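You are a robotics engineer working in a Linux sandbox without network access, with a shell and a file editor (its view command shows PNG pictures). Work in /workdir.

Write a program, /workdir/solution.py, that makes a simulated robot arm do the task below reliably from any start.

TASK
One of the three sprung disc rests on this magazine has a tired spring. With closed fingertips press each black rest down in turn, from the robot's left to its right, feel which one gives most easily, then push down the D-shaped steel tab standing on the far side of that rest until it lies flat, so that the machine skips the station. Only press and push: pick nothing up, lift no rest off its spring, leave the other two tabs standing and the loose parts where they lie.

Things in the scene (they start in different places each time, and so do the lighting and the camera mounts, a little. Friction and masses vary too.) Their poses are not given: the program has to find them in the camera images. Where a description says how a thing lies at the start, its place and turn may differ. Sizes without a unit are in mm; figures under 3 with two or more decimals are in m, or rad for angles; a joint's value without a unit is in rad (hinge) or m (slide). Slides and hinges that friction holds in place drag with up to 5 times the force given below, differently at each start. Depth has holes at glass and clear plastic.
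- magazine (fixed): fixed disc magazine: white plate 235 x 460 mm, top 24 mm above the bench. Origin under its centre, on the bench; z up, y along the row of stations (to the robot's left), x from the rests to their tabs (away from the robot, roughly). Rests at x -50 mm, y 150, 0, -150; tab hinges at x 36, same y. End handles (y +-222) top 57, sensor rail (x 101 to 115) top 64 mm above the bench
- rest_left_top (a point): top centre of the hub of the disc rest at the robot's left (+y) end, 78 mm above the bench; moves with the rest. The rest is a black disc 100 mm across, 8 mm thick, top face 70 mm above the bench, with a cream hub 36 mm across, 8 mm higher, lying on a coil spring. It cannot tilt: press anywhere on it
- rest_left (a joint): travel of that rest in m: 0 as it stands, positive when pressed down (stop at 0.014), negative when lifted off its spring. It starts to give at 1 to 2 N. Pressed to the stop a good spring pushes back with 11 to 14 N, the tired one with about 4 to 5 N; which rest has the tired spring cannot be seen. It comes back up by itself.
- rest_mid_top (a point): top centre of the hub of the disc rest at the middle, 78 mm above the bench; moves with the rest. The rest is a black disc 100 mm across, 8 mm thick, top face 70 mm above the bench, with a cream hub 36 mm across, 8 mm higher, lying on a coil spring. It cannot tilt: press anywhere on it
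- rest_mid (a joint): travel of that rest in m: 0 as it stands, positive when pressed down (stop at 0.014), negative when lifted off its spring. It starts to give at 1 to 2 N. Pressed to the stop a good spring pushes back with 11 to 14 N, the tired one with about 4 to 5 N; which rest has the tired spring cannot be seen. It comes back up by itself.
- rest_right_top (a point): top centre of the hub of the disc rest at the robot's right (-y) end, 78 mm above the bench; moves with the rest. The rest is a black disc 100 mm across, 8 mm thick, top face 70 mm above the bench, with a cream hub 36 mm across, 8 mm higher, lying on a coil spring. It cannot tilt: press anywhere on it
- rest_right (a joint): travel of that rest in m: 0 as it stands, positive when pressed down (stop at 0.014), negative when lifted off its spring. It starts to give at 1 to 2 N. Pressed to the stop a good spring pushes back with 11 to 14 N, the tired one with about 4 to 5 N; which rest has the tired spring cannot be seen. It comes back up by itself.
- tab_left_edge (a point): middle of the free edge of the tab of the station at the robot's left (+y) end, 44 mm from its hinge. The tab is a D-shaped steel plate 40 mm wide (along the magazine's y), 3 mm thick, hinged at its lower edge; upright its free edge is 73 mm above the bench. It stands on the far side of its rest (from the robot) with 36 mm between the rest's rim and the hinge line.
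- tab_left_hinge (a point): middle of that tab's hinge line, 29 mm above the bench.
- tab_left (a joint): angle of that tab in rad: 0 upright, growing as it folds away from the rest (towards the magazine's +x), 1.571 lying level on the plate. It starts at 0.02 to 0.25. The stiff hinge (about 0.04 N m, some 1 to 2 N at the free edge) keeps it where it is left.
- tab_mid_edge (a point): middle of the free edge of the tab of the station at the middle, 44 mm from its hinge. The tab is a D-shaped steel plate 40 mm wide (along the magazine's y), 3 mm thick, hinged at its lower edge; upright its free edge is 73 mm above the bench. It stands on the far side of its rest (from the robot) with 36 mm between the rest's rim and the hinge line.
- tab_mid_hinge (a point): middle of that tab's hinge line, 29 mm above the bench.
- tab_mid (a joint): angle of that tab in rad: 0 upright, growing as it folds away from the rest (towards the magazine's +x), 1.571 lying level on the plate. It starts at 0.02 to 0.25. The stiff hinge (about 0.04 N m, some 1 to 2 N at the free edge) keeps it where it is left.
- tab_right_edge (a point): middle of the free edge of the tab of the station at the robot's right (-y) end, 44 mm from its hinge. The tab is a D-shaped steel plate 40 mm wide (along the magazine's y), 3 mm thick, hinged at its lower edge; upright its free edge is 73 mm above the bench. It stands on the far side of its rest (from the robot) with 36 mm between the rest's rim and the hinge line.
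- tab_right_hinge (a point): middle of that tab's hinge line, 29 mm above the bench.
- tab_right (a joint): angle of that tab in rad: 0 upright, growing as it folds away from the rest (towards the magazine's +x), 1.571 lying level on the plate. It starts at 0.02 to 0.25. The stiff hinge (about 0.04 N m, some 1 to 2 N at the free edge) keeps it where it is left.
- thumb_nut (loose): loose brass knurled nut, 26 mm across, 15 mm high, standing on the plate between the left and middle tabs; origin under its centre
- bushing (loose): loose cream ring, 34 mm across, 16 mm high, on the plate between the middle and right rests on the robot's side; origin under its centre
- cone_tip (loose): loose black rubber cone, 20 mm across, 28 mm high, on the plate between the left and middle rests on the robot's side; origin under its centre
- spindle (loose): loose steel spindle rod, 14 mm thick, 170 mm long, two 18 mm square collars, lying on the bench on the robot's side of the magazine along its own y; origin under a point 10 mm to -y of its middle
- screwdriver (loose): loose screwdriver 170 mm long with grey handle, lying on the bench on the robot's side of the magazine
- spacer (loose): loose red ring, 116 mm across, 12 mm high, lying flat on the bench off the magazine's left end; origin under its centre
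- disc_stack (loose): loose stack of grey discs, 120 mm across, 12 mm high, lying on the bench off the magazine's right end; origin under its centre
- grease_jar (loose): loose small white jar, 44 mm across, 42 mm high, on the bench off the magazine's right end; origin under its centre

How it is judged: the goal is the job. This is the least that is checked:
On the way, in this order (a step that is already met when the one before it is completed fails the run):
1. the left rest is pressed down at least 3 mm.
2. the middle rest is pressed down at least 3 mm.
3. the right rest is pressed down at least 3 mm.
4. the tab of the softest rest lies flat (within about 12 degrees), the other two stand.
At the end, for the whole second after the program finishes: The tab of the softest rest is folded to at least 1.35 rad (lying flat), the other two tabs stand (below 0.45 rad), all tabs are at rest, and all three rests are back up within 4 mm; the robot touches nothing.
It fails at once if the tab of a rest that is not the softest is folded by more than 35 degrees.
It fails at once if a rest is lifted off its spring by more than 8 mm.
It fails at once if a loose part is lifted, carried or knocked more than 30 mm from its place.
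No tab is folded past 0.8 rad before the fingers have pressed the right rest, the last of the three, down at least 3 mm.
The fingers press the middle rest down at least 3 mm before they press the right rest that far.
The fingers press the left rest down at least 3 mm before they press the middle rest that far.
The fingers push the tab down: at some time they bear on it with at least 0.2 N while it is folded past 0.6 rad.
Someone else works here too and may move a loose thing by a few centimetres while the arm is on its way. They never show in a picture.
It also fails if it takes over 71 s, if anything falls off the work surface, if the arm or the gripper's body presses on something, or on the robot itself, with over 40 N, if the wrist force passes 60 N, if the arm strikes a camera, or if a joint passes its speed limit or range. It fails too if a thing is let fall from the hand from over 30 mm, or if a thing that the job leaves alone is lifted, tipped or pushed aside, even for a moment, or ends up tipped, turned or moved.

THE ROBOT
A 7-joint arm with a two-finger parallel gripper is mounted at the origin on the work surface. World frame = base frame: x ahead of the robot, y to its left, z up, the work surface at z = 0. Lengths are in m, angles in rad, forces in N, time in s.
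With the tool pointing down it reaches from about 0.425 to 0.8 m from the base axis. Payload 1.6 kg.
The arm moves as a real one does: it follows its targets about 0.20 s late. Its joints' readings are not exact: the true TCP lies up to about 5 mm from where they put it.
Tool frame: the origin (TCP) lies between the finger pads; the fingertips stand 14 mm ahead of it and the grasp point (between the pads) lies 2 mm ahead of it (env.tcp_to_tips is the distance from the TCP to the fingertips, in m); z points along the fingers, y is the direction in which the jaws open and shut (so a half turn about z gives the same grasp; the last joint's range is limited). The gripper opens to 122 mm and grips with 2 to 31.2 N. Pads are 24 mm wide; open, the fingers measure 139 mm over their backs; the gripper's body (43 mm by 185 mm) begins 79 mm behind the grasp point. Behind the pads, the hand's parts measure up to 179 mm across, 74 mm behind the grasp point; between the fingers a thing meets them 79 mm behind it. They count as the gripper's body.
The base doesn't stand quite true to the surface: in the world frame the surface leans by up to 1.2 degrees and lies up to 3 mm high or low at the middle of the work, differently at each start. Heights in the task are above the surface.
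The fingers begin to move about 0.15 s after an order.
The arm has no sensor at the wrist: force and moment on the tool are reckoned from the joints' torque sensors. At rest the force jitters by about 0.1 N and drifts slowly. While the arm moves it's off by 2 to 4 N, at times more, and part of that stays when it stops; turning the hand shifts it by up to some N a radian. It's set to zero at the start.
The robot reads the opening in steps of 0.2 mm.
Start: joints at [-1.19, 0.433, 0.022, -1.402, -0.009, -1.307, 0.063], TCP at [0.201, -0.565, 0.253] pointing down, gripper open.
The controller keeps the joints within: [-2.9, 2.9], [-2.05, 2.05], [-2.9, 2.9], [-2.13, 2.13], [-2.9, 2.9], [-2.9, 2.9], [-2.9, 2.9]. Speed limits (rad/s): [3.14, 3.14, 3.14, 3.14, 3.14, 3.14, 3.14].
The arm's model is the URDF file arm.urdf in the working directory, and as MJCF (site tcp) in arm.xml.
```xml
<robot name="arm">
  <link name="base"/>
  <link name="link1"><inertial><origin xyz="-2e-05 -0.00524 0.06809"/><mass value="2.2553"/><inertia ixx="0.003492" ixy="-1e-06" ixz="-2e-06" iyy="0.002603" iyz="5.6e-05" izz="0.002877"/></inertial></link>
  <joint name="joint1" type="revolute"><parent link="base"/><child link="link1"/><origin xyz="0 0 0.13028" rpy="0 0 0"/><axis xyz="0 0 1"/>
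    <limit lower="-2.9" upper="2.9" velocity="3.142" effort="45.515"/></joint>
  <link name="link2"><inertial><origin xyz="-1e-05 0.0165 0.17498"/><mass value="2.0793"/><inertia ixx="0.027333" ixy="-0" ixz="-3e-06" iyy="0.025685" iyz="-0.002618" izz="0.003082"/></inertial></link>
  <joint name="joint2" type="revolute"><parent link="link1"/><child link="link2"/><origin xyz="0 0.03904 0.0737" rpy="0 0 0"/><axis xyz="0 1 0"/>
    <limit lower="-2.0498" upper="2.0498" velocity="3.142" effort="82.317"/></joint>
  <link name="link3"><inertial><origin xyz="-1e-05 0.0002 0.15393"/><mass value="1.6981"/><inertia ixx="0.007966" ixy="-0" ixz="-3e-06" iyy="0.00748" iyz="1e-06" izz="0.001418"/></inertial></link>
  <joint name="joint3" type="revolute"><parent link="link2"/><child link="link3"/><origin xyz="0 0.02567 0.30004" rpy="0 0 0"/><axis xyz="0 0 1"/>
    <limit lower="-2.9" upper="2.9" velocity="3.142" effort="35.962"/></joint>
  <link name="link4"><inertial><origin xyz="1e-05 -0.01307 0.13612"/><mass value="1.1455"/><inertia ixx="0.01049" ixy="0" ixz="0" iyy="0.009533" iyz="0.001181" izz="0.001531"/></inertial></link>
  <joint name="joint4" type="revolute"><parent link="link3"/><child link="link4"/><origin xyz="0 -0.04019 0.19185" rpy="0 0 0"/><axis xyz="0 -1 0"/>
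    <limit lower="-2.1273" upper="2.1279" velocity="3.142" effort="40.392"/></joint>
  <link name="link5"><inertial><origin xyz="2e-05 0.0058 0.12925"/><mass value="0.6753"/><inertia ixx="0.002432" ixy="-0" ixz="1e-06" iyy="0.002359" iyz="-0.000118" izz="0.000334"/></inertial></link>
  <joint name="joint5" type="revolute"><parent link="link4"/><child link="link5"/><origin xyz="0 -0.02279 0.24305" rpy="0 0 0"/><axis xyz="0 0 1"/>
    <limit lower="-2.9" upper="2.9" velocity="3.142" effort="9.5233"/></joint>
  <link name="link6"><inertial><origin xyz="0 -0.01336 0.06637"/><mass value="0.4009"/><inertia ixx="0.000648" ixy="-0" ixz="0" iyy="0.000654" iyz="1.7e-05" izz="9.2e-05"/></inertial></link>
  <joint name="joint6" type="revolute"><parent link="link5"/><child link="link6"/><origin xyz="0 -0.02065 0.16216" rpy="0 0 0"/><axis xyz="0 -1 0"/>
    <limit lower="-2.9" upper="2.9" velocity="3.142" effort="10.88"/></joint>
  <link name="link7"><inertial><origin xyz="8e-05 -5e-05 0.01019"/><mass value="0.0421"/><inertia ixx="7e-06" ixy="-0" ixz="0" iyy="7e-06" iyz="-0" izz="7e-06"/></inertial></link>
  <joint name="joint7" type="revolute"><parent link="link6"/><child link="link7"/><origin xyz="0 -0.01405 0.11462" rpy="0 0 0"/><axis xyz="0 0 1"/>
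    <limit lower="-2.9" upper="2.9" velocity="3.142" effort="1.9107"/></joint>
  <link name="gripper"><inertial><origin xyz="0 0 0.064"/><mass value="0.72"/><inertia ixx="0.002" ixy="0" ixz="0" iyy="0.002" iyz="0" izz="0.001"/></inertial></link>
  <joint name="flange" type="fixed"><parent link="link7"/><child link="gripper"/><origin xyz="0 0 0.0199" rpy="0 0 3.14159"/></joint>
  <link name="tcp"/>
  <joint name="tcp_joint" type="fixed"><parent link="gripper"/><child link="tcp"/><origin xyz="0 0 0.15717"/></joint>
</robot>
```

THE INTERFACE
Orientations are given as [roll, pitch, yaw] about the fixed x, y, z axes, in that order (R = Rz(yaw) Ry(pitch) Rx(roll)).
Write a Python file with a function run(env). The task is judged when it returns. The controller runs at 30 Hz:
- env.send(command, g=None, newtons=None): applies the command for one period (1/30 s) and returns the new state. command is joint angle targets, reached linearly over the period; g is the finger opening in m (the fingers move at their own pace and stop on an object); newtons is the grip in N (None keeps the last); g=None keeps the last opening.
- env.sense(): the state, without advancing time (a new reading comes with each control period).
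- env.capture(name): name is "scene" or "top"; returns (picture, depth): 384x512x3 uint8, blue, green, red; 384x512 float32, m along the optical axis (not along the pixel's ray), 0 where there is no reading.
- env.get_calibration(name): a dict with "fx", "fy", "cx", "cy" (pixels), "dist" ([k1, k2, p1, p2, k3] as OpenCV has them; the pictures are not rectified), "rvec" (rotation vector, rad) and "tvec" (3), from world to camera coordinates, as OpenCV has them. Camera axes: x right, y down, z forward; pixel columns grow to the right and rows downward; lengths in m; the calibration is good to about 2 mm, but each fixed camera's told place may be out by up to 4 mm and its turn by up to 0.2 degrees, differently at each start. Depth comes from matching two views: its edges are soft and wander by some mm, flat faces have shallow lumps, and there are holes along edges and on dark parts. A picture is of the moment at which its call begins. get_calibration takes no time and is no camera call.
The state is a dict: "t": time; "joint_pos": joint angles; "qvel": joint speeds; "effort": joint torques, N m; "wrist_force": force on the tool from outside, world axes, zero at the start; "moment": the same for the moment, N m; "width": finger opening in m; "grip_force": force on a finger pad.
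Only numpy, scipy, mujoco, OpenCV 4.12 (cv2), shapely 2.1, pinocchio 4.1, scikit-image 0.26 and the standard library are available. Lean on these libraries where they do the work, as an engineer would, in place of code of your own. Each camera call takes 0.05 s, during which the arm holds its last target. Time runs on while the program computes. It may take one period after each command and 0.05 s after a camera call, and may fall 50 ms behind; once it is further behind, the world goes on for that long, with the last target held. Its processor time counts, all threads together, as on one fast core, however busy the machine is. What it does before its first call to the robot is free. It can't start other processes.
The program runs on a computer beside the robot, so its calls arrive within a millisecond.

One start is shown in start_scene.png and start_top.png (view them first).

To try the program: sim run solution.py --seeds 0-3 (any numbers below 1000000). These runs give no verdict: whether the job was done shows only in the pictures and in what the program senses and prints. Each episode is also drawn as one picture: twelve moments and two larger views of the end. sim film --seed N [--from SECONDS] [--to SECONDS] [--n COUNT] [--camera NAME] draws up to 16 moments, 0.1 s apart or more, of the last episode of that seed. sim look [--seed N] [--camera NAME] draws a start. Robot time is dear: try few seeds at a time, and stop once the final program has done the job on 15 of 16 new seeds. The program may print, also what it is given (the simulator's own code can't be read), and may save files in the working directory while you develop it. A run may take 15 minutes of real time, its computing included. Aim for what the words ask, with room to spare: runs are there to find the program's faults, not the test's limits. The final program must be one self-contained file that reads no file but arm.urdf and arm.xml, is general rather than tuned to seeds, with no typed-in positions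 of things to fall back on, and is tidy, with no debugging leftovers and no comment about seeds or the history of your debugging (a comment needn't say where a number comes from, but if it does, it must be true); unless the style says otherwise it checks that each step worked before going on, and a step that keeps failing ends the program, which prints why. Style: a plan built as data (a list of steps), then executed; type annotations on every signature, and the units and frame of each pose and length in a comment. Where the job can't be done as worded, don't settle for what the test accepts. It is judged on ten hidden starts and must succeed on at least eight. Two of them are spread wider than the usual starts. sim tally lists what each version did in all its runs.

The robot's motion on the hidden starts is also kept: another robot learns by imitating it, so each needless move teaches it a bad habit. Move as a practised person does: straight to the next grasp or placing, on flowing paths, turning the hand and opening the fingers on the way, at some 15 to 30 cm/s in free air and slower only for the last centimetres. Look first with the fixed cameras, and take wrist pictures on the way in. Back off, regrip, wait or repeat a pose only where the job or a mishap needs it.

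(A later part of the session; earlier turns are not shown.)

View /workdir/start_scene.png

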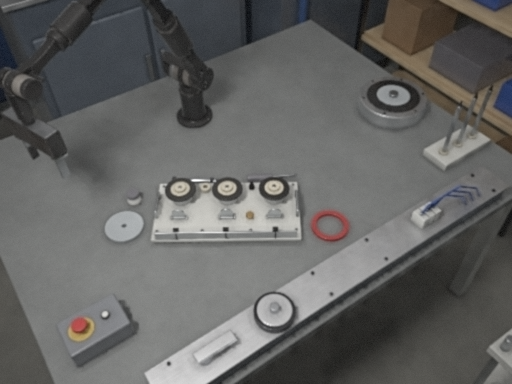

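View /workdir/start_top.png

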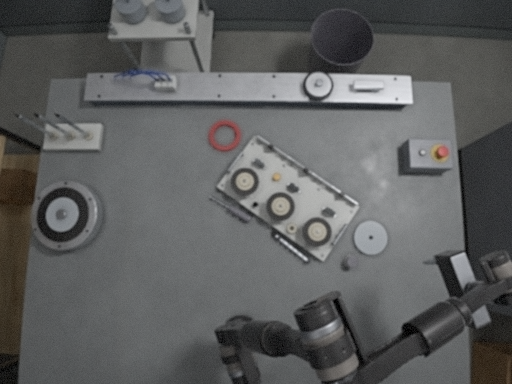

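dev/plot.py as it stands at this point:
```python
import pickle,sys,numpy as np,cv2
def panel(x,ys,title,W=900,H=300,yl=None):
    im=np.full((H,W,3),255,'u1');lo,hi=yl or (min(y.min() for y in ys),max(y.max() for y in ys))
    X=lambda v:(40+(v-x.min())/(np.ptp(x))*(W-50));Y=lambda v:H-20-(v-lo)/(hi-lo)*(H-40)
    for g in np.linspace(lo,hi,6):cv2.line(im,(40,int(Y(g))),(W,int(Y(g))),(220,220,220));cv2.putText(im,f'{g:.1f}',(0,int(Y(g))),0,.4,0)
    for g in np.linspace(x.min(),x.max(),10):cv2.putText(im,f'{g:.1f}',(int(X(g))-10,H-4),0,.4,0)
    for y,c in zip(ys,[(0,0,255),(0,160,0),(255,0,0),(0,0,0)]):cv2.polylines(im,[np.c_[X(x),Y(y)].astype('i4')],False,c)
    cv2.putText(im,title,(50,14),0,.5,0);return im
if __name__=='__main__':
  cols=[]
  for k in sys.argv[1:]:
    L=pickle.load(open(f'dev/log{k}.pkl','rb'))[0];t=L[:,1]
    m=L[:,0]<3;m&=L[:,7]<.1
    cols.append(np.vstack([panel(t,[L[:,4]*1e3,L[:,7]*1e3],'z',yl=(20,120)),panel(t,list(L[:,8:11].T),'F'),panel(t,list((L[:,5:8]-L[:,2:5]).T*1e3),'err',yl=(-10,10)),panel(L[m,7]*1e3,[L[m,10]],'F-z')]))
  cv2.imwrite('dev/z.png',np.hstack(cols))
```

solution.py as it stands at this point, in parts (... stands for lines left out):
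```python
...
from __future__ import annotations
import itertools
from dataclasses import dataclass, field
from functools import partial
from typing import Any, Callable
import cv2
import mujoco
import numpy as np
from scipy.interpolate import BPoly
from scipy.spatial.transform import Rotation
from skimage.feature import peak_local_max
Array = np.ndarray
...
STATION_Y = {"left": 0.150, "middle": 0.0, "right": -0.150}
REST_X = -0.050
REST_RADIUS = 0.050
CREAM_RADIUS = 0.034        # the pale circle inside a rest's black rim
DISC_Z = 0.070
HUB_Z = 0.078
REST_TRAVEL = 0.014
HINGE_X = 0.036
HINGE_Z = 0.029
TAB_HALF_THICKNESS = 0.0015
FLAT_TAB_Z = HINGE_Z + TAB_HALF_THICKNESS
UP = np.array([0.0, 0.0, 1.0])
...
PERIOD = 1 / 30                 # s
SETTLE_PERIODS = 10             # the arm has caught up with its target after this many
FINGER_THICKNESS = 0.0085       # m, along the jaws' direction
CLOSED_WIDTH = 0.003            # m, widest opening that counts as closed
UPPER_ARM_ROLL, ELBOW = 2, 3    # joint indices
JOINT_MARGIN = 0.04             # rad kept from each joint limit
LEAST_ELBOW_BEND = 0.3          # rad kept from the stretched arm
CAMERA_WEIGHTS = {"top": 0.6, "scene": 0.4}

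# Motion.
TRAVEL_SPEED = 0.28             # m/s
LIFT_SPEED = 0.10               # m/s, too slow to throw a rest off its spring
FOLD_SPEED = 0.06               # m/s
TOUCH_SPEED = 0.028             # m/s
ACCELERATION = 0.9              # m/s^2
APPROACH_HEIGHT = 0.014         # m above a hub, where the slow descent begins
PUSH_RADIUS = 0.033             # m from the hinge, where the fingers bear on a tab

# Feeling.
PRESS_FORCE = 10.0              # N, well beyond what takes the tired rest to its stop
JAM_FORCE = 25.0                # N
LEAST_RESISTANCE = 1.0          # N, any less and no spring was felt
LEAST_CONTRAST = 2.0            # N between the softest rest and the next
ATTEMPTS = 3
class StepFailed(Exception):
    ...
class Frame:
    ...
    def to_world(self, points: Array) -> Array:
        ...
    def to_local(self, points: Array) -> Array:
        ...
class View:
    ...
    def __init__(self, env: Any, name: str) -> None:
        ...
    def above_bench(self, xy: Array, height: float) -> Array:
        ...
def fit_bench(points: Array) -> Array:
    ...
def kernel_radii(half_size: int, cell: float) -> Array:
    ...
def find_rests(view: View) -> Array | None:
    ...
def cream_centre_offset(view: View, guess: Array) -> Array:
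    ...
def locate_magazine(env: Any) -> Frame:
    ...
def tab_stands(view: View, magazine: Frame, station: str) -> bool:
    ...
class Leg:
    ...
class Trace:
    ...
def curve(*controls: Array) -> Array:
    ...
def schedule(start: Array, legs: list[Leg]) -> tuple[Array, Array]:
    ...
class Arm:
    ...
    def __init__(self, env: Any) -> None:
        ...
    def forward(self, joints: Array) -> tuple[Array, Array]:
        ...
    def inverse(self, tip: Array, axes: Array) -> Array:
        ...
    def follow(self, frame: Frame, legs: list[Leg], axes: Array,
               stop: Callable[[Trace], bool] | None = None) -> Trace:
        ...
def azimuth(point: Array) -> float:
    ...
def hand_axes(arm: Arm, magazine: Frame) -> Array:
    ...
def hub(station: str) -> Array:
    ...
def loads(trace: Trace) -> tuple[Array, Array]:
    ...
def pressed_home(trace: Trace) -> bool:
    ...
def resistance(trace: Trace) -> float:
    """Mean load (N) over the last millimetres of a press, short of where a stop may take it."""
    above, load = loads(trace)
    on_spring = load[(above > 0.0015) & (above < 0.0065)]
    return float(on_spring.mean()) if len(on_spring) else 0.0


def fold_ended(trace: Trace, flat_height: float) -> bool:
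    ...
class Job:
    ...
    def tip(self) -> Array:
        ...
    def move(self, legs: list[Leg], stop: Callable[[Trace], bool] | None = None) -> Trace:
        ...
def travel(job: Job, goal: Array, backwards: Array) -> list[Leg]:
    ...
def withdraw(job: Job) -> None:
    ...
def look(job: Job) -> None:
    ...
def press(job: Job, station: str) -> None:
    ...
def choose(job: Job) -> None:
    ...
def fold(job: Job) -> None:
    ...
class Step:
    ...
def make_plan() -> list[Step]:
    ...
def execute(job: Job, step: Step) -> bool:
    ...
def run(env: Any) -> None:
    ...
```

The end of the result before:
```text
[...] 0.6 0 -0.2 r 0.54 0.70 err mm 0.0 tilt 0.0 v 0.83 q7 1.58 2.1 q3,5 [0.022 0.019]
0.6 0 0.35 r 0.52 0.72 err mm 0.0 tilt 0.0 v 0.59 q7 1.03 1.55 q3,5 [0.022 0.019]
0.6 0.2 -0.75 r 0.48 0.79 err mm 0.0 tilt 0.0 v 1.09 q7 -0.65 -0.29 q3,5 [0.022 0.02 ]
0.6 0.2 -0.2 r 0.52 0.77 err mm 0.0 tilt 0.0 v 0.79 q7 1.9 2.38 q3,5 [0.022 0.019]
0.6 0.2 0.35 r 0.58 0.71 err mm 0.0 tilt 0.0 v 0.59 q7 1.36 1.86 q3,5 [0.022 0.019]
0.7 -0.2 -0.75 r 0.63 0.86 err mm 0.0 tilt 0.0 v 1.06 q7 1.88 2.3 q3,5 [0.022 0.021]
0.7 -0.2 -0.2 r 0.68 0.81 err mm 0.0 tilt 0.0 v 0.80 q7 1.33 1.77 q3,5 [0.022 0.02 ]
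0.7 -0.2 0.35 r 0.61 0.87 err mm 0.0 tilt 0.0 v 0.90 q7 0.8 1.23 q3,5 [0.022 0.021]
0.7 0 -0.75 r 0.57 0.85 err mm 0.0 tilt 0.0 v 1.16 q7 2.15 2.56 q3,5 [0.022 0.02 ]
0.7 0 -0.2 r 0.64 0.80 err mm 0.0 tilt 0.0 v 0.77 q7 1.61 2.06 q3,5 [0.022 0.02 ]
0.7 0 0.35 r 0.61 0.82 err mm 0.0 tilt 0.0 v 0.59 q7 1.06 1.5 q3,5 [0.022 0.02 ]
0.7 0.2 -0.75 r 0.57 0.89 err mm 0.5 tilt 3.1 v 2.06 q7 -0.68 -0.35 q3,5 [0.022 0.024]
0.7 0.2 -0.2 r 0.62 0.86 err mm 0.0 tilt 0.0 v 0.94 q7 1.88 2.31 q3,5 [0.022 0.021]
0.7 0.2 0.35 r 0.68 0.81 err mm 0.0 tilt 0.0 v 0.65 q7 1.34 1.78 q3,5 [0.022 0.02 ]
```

```bash
cd /workdir; cat > dev/wrap.txt <<'E'

_run, _loc = run, locate_magazine
_F=[]
def locate_magazine(env):
    f=_loc(env);_F.append(f);return Frame(f.axes,f.origin+f.axes@np.array(OFFSET))
def run(env):
    import pickle
    class W:
        tcp_to_tips=env.tcp_to_tips
        def __getattr__(s,n):return getattr(env,n)
        def capture(s,n):
            r=env.capture(n);caps.append((r,env.get_calibration(n)));return r
        def send(s,q,g=None):
            st=env.send(q,g=g);raw.append((q,st));return st
    raw=[];caps=[];_run(W());a=Arm(env);f=_F[0]
    L=np.array([np.r_[0,st['t'],f.to_local(a.forward(q)[0]),f.to_local(a.forward(st['joint_pos'])[0]),st['wrist_force']@f.axes] for q,st in raw])
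    k=f"{TAG}{int(f.origin[0]*1e3)}_{int(f.origin[1]*1e3)}";print('log',k)
    pickle.dump((L,caps,f.axes,f.origin),open(f'dev/log{k}.pkl','wb'))
E
cat > dev/mk.sh <<'E'
(cat solution.py; echo "TAG='$1';OFFSET=$2"; cat dev/wrap.txt) > dev/t_$1.py
E
cat > dev/plot2.py <<'E'
import sys,glob;sys.path.insert(0,'dev')
from plot import *
rows=[]
for f in sorted(sum((glob.glob(f'dev/log{t}*.pkl') for t in sys.argv[1:]),[])):
    L,caps,R,o=pickle.load(open(f,'rb'));t=L[:,1]
    g=np.full((300,400,3),255,'u1');P=lambda x,z:np.c_[(np.array(x)+.07)*2100,300-(np.array(z)-.015)*2100].astype('i4')
    cv2.polylines(g,[P([-.1,0,0,-.1],[.07,.07,.062,.062]),P([.036,.036,.08],[.073,.029,.029])],False,(0,0,0))
    for dx,c in((-.0085,(255,0,0)),(.0085,(0,0,255))):cv2.polylines(g,[P(L[90:,5]+dx,L[90:,7])],False,c)
    rows.append(np.hstack([panel(t,[L[:,4]*1e3,L[:,7]*1e3],f,W=600,yl=(20,150)),panel(t,list(L[:,8:11].T),'F',W=700,yl=(-8,17)),g,cv2.resize(caps[-1][0][0][110:290,130:400],(450,300),interpolation=cv2.INTER_CUBIC)]))
cv2.imwrite('dev/z.png',np.vstack(rows))
E
sh dev/mk.sh a "[0,0,0]"; sim run dev/t_a.py --seeds 0-3; python3 dev/plot2.py a
```

View /workdir/dev/z.png

```text
seed 0: ran (14.43 s, 0.12 s of it while the program computed)
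  peaks (forces smoothed over 0.04 s; joint_speed as a share of its limit): {'wrist_N': 26.06, 'joint_speed': 0.32}
  printed:
    the left rest pushes back with 8.8 N
    the middle rest pushes back with 7.7 N
    the right rest pushes back with 3.5 N
    the right rest has the tired spring
    the right tab lies flat; tabs seen standing: left, middle
    log a526_-122
seed 1: ran (15.03 s, 0.12 s of it while the program computed)
  peaks (forces smoothed over 0.04 s; joint_speed as a share of its limit): {'wrist_N': 18.07, 'joint_speed': 0.27}
  printed:
    the left rest pushes back with 3.4 N
    the middle rest pushes back with 8.4 N
    the right rest pushes back with 6.7 N
    the left rest has the tired spring
    the left tab lies flat; tabs seen standing: middle, right
    log a628_-2
seed 2: ran (14.56 s, 0.11 s of it while the program computed)
  peaks (forces smoothed over 0.04 s; joint_speed as a share of its limit): {'wrist_N': 13.45, 'joint_speed': 0.21}
  printed:
    the left rest pushes back with 7.1 N
    the middle rest pushes back with 7.2 N
    the right rest pushes back with 4.4 N
    the right rest has the tired spring
    the right tab lies flat; tabs seen standing: left, middle
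    log a624_-54
seed 3: ran (15.91 s, 0.16 s of it while the program computed)
  peaks (forces smoothed over 0.04 s; joint_speed as a share of its limit): {'wrist_N': 24.41, 'joint_speed': 0.24}
  printed:
    the left rest pushes back with 5.1 N
    the middle rest pushes back with 7.4 N
    the right rest pushes back with 7.2 N
    the left rest has the tired spring
    the left tab lies flat; tabs seen standing: middle, right
    log a632_-99
seed 0 drawn, picture: /workdir/pics/film_18_0.png
seed 1 drawn, picture: /workdir/pics/film_18_1.png
seed 2 drawn, picture: /workdir/pics/film_18_2.png
seed 3 drawn, picture: /workdir/pics/film_18_3.png
4 run
```

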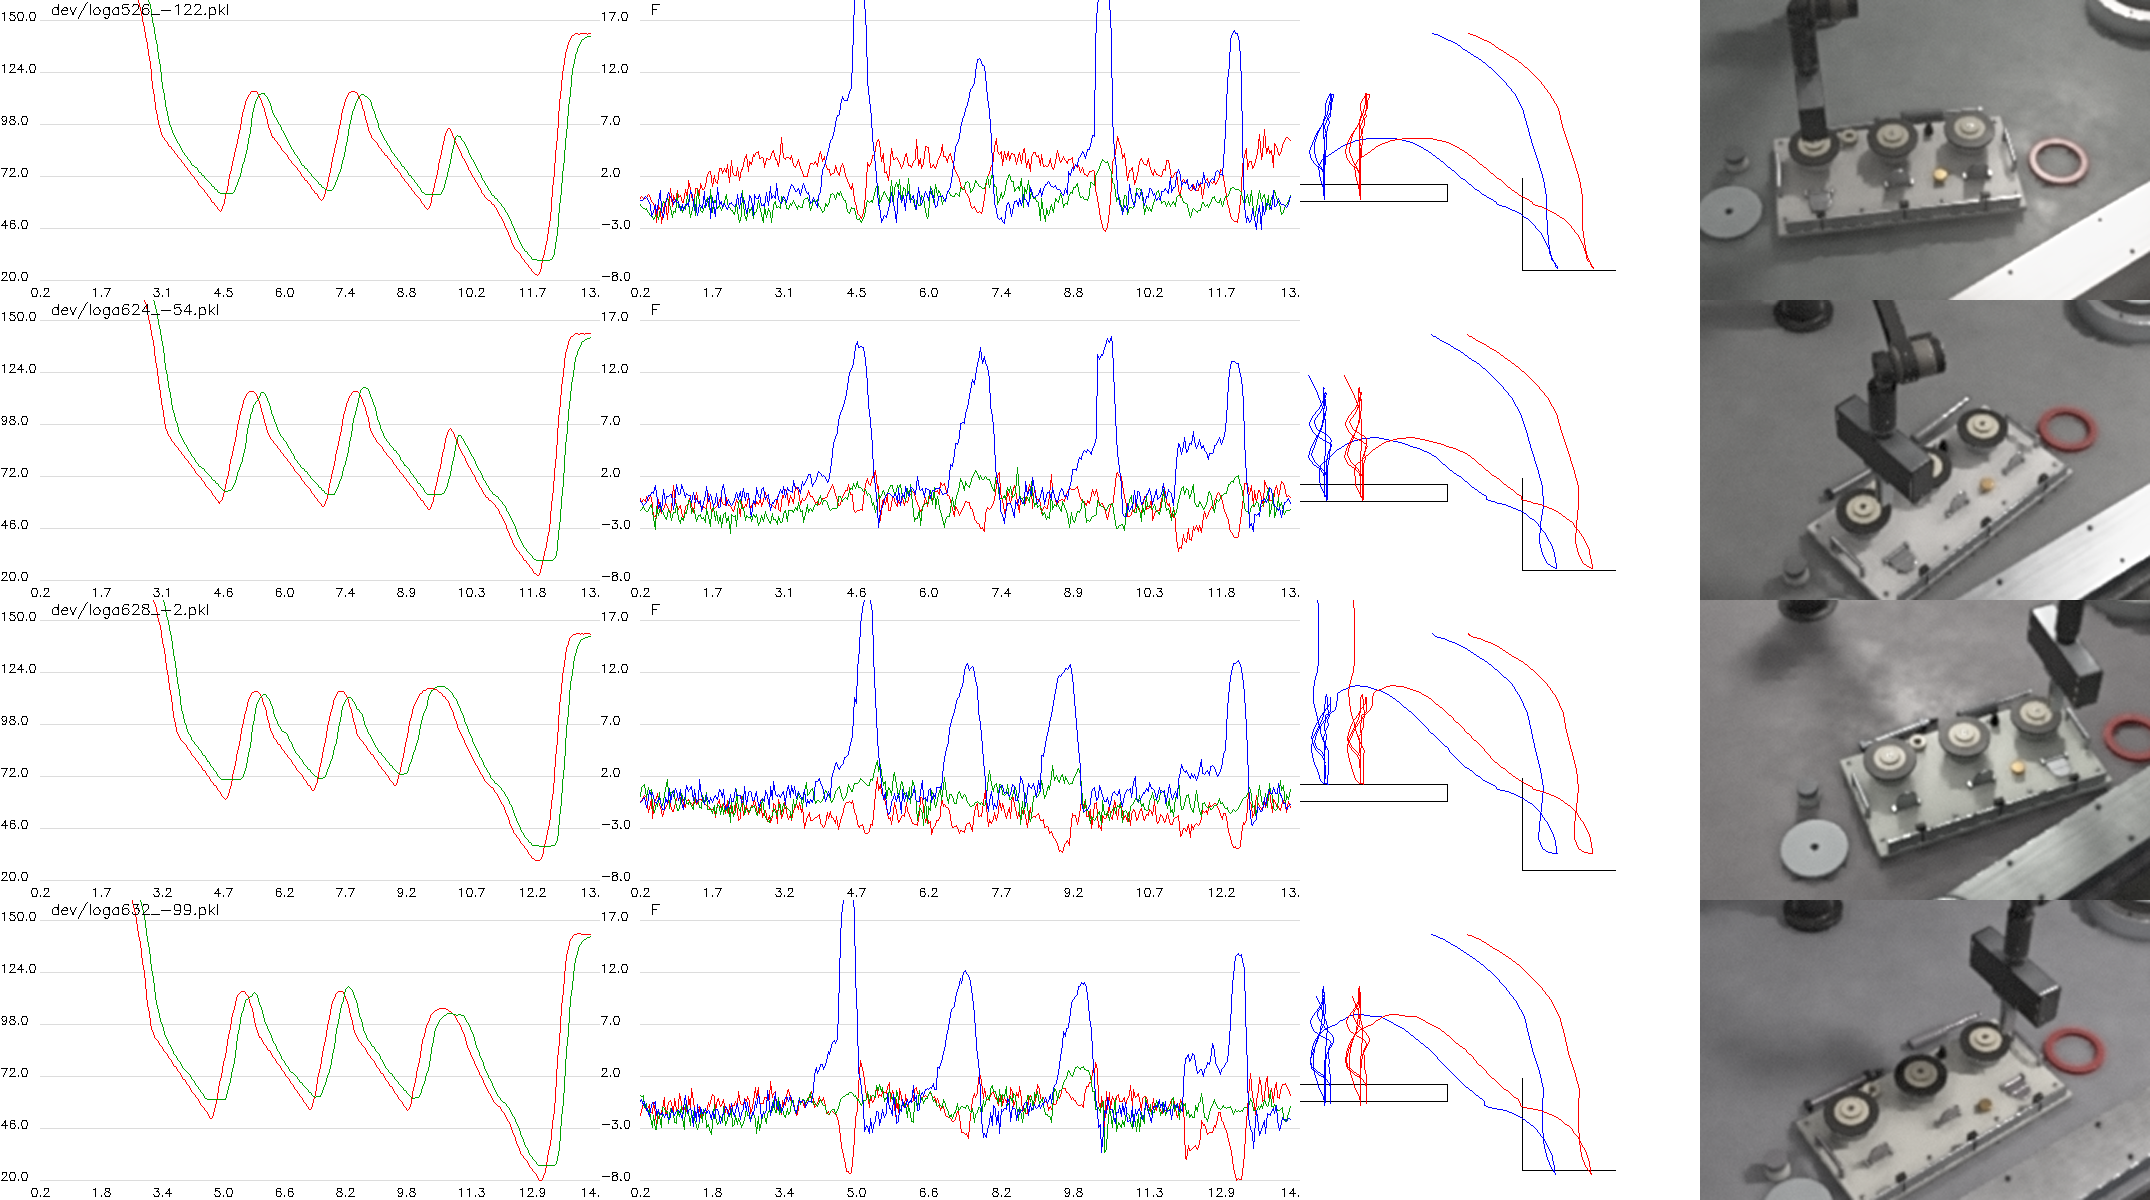

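```bash
cd /workdir; cat > dev/fz.py <<'E'
import sys,glob;sys.path.insert(0,'dev')
from plot import *
from scipy.signal import find_peaks
rows=[]
for f in sorted(sum((glob.glob(f'dev/log{t}*.pkl') for t in sys.argv[1:]),[])):
    L=pickle.load(open(f,'rb'))[0];pk=find_peaks(-L[:,4],prominence=.015)[0][:3]
    g=np.full((400,900,3),255,'u1')
    for v in range(-4,15,2):cv2.line(g,(0,300-v*20),(900,300-v*20),(220,220,220));cv2.putText(g,str(v),(0,300-v*20),0,.4,0)
    for v in range(0,45,5):cv2.line(g,(30+v*20,0),(30+v*20,400),(220,220,220));cv2.putText(g,str(v),(30+v*20,395),0,.4,0)
    for p,c in zip(pk,[(0,0,255),(0,160,0),(255,0,0)]):
        s=L[p-45:p+1];P=np.c_[30+(s[:,7]-s[-1,7])*2e4,300-s[:,10]*20].astype('i4');cv2.polylines(g,[P],False,c)
        for q in P:cv2.circle(g,tuple(map(int,q)),2,c,-1)
    cv2.putText(g,f,(400,20),0,.5,0);rows.append(g)
if len(rows)%2:rows.append(rows[-1]*0)
cv2.imwrite('dev/z.png',np.vstack([np.hstack(rows[i:i+2]) for i in range(0,len(rows),2)]))
E
python3 dev/fz.py a
```

View /workdir/dev/z.png

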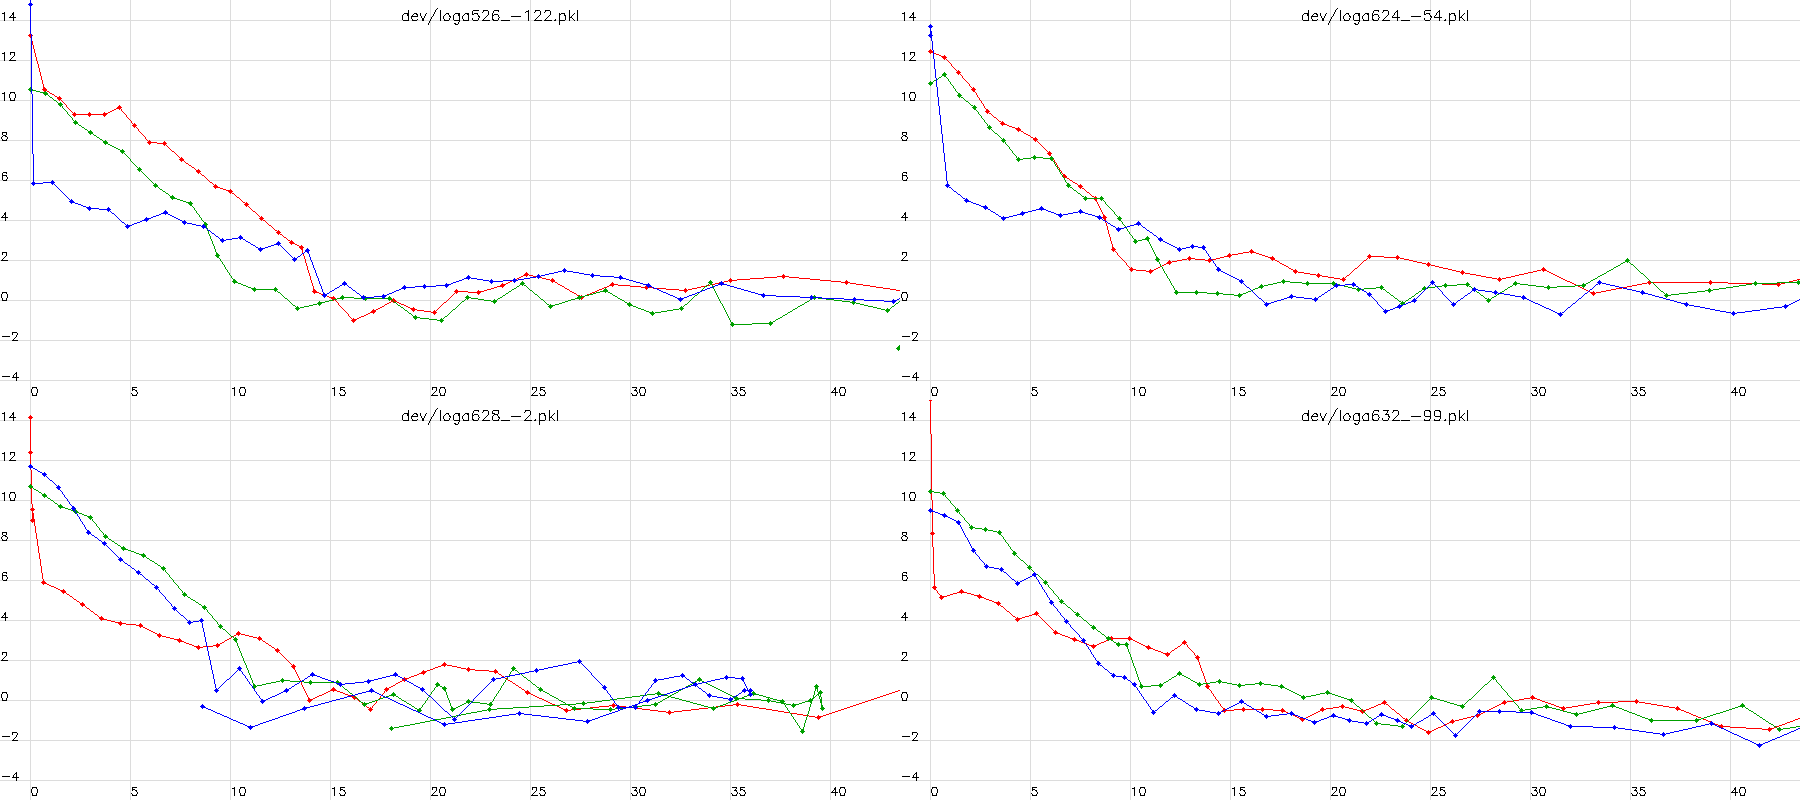

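```bash
cd /workdir; sed -i 's/(above > 0.0015) & (above < 0.0065)/(above > 0.0005) \& (above < 0.0035)/; s/^TOUCH_SPEED = 0.028 /TOUCH_SPEED = 0.025 /' solution.py
sh dev/mk.sh b "[0.009,0.007,-0.005]"; sh dev/mk.sh c "[-0.009,-0.007,0.005]"
sim run dev/t_b.py --seeds 4-5; sim run dev/t_c.py --seeds 6-7; python3 dev/plot2.py b c
```

View /workdir/dev/z.png

```text
seed 4: ran (14.82 s, 0.11 s of it while the program computed)
  peaks (forces smoothed over 0.04 s; joint_speed as a share of its limit): {'wrist_N': 20.7, 'joint_speed': 0.25}
  printed:
    the left rest pushes back with 9.9 N
    the middle rest pushes back with 5.1 N
    the right rest pushes back with 9.7 N
    the middle rest has the tired spring
    the middle tab lies flat; tabs seen standing: left, right
    log b537_116
seed 5: ran (14.67 s, 0.06 s of it while the program computed)
  peaks (forces smoothed over 0.04 s; joint_speed as a share of its limit): {'wrist_N': 25.47, 'joint_speed': 0.26}
  printed:
    the left rest pushes back with 9.4 N
    the middle rest pushes back with 5.2 N
    the right rest pushes back with 9.2 N
    the middle rest has the tired spring
    the middle tab lies flat; tabs seen standing: left, right
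    log b508_108
seed 4 drawn, picture: /workdir/pics/film_20_4.png
seed 5 drawn, picture: /workdir/pics/film_20_5.png
2 run
seed 6: ran (15.72 s, 0.11 s of it while the program computed)
  peaks (forces smoothed over 0.04 s; joint_speed as a share of its limit): {'wrist_N': 24.48, 'joint_speed': 0.28}
  printed:
    the left rest pushes back with 8.4 N
    the middle rest pushes back with 6.3 N
    the right rest pushes back with 8.7 N
    the middle rest has the tired spring
    the middle tab lies flat; tabs seen standing: left, right
    log c549_-46
seed 7: ran (15.67 s, 0.06 s of it while the program computed)
  peaks (forces smoothed over 0.04 s; joint_speed as a share of its limit): {'wrist_N': 23.97, 'joint_speed': 0.31}
  printed:
    the left rest pushes back with 8.8 N
    the middle rest pushes back with 4.8 N
    the right rest pushes back with 9.7 N
    the middle rest has the tired spring
    the middle tab lies flat; tabs seen standing: left, right
    log c542_14
seed 6 drawn, picture: /workdir/pics/film_22_6.png
seed 7 drawn, picture: /workdir/pics/film_22_7.png
2 run
```

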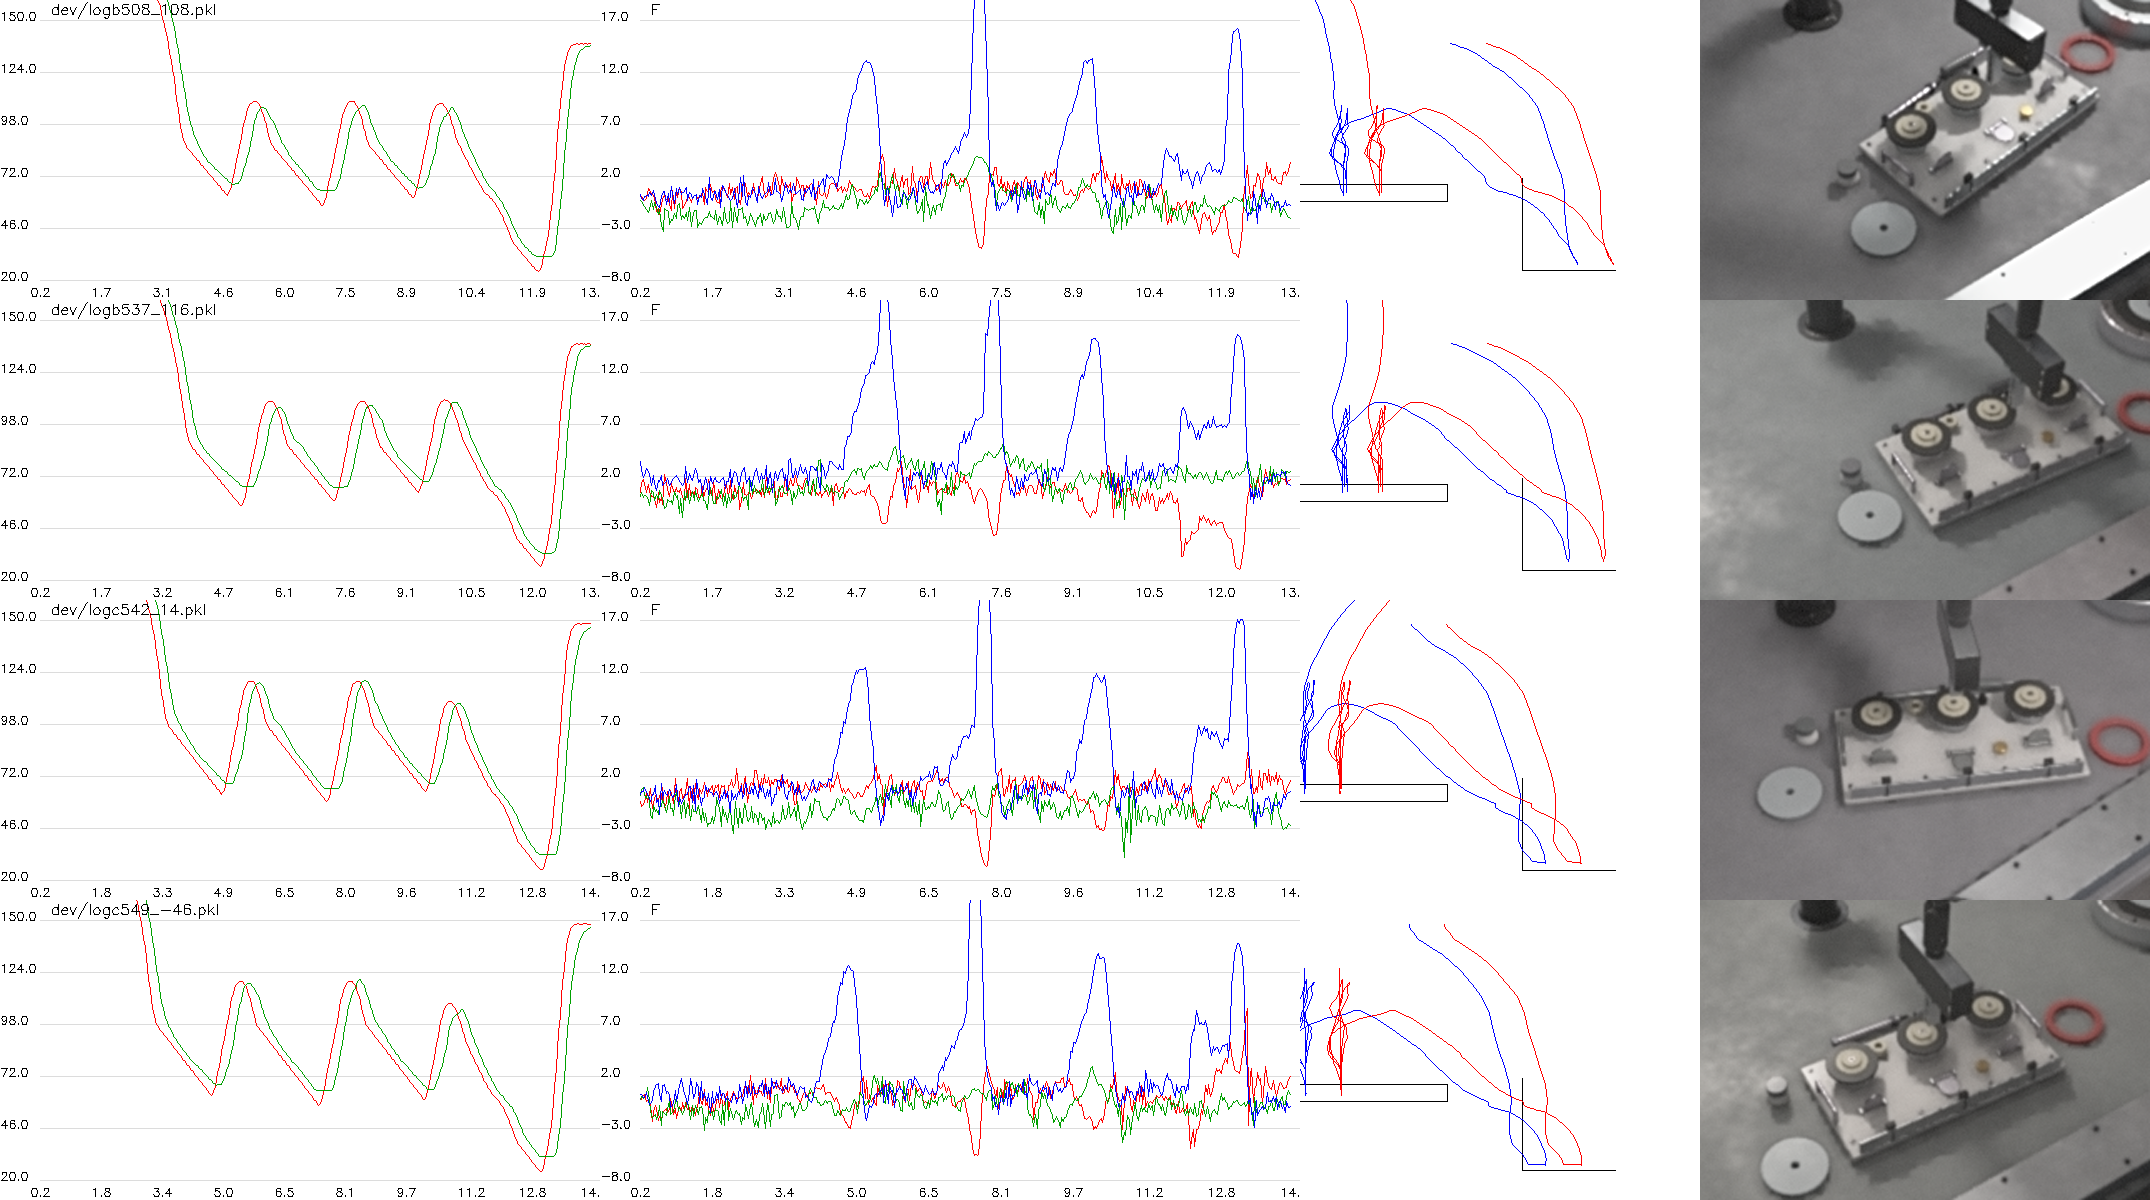

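```bash
cd /workdir; python3 dev/fz.py b c
```

View /workdir/dev/z.png

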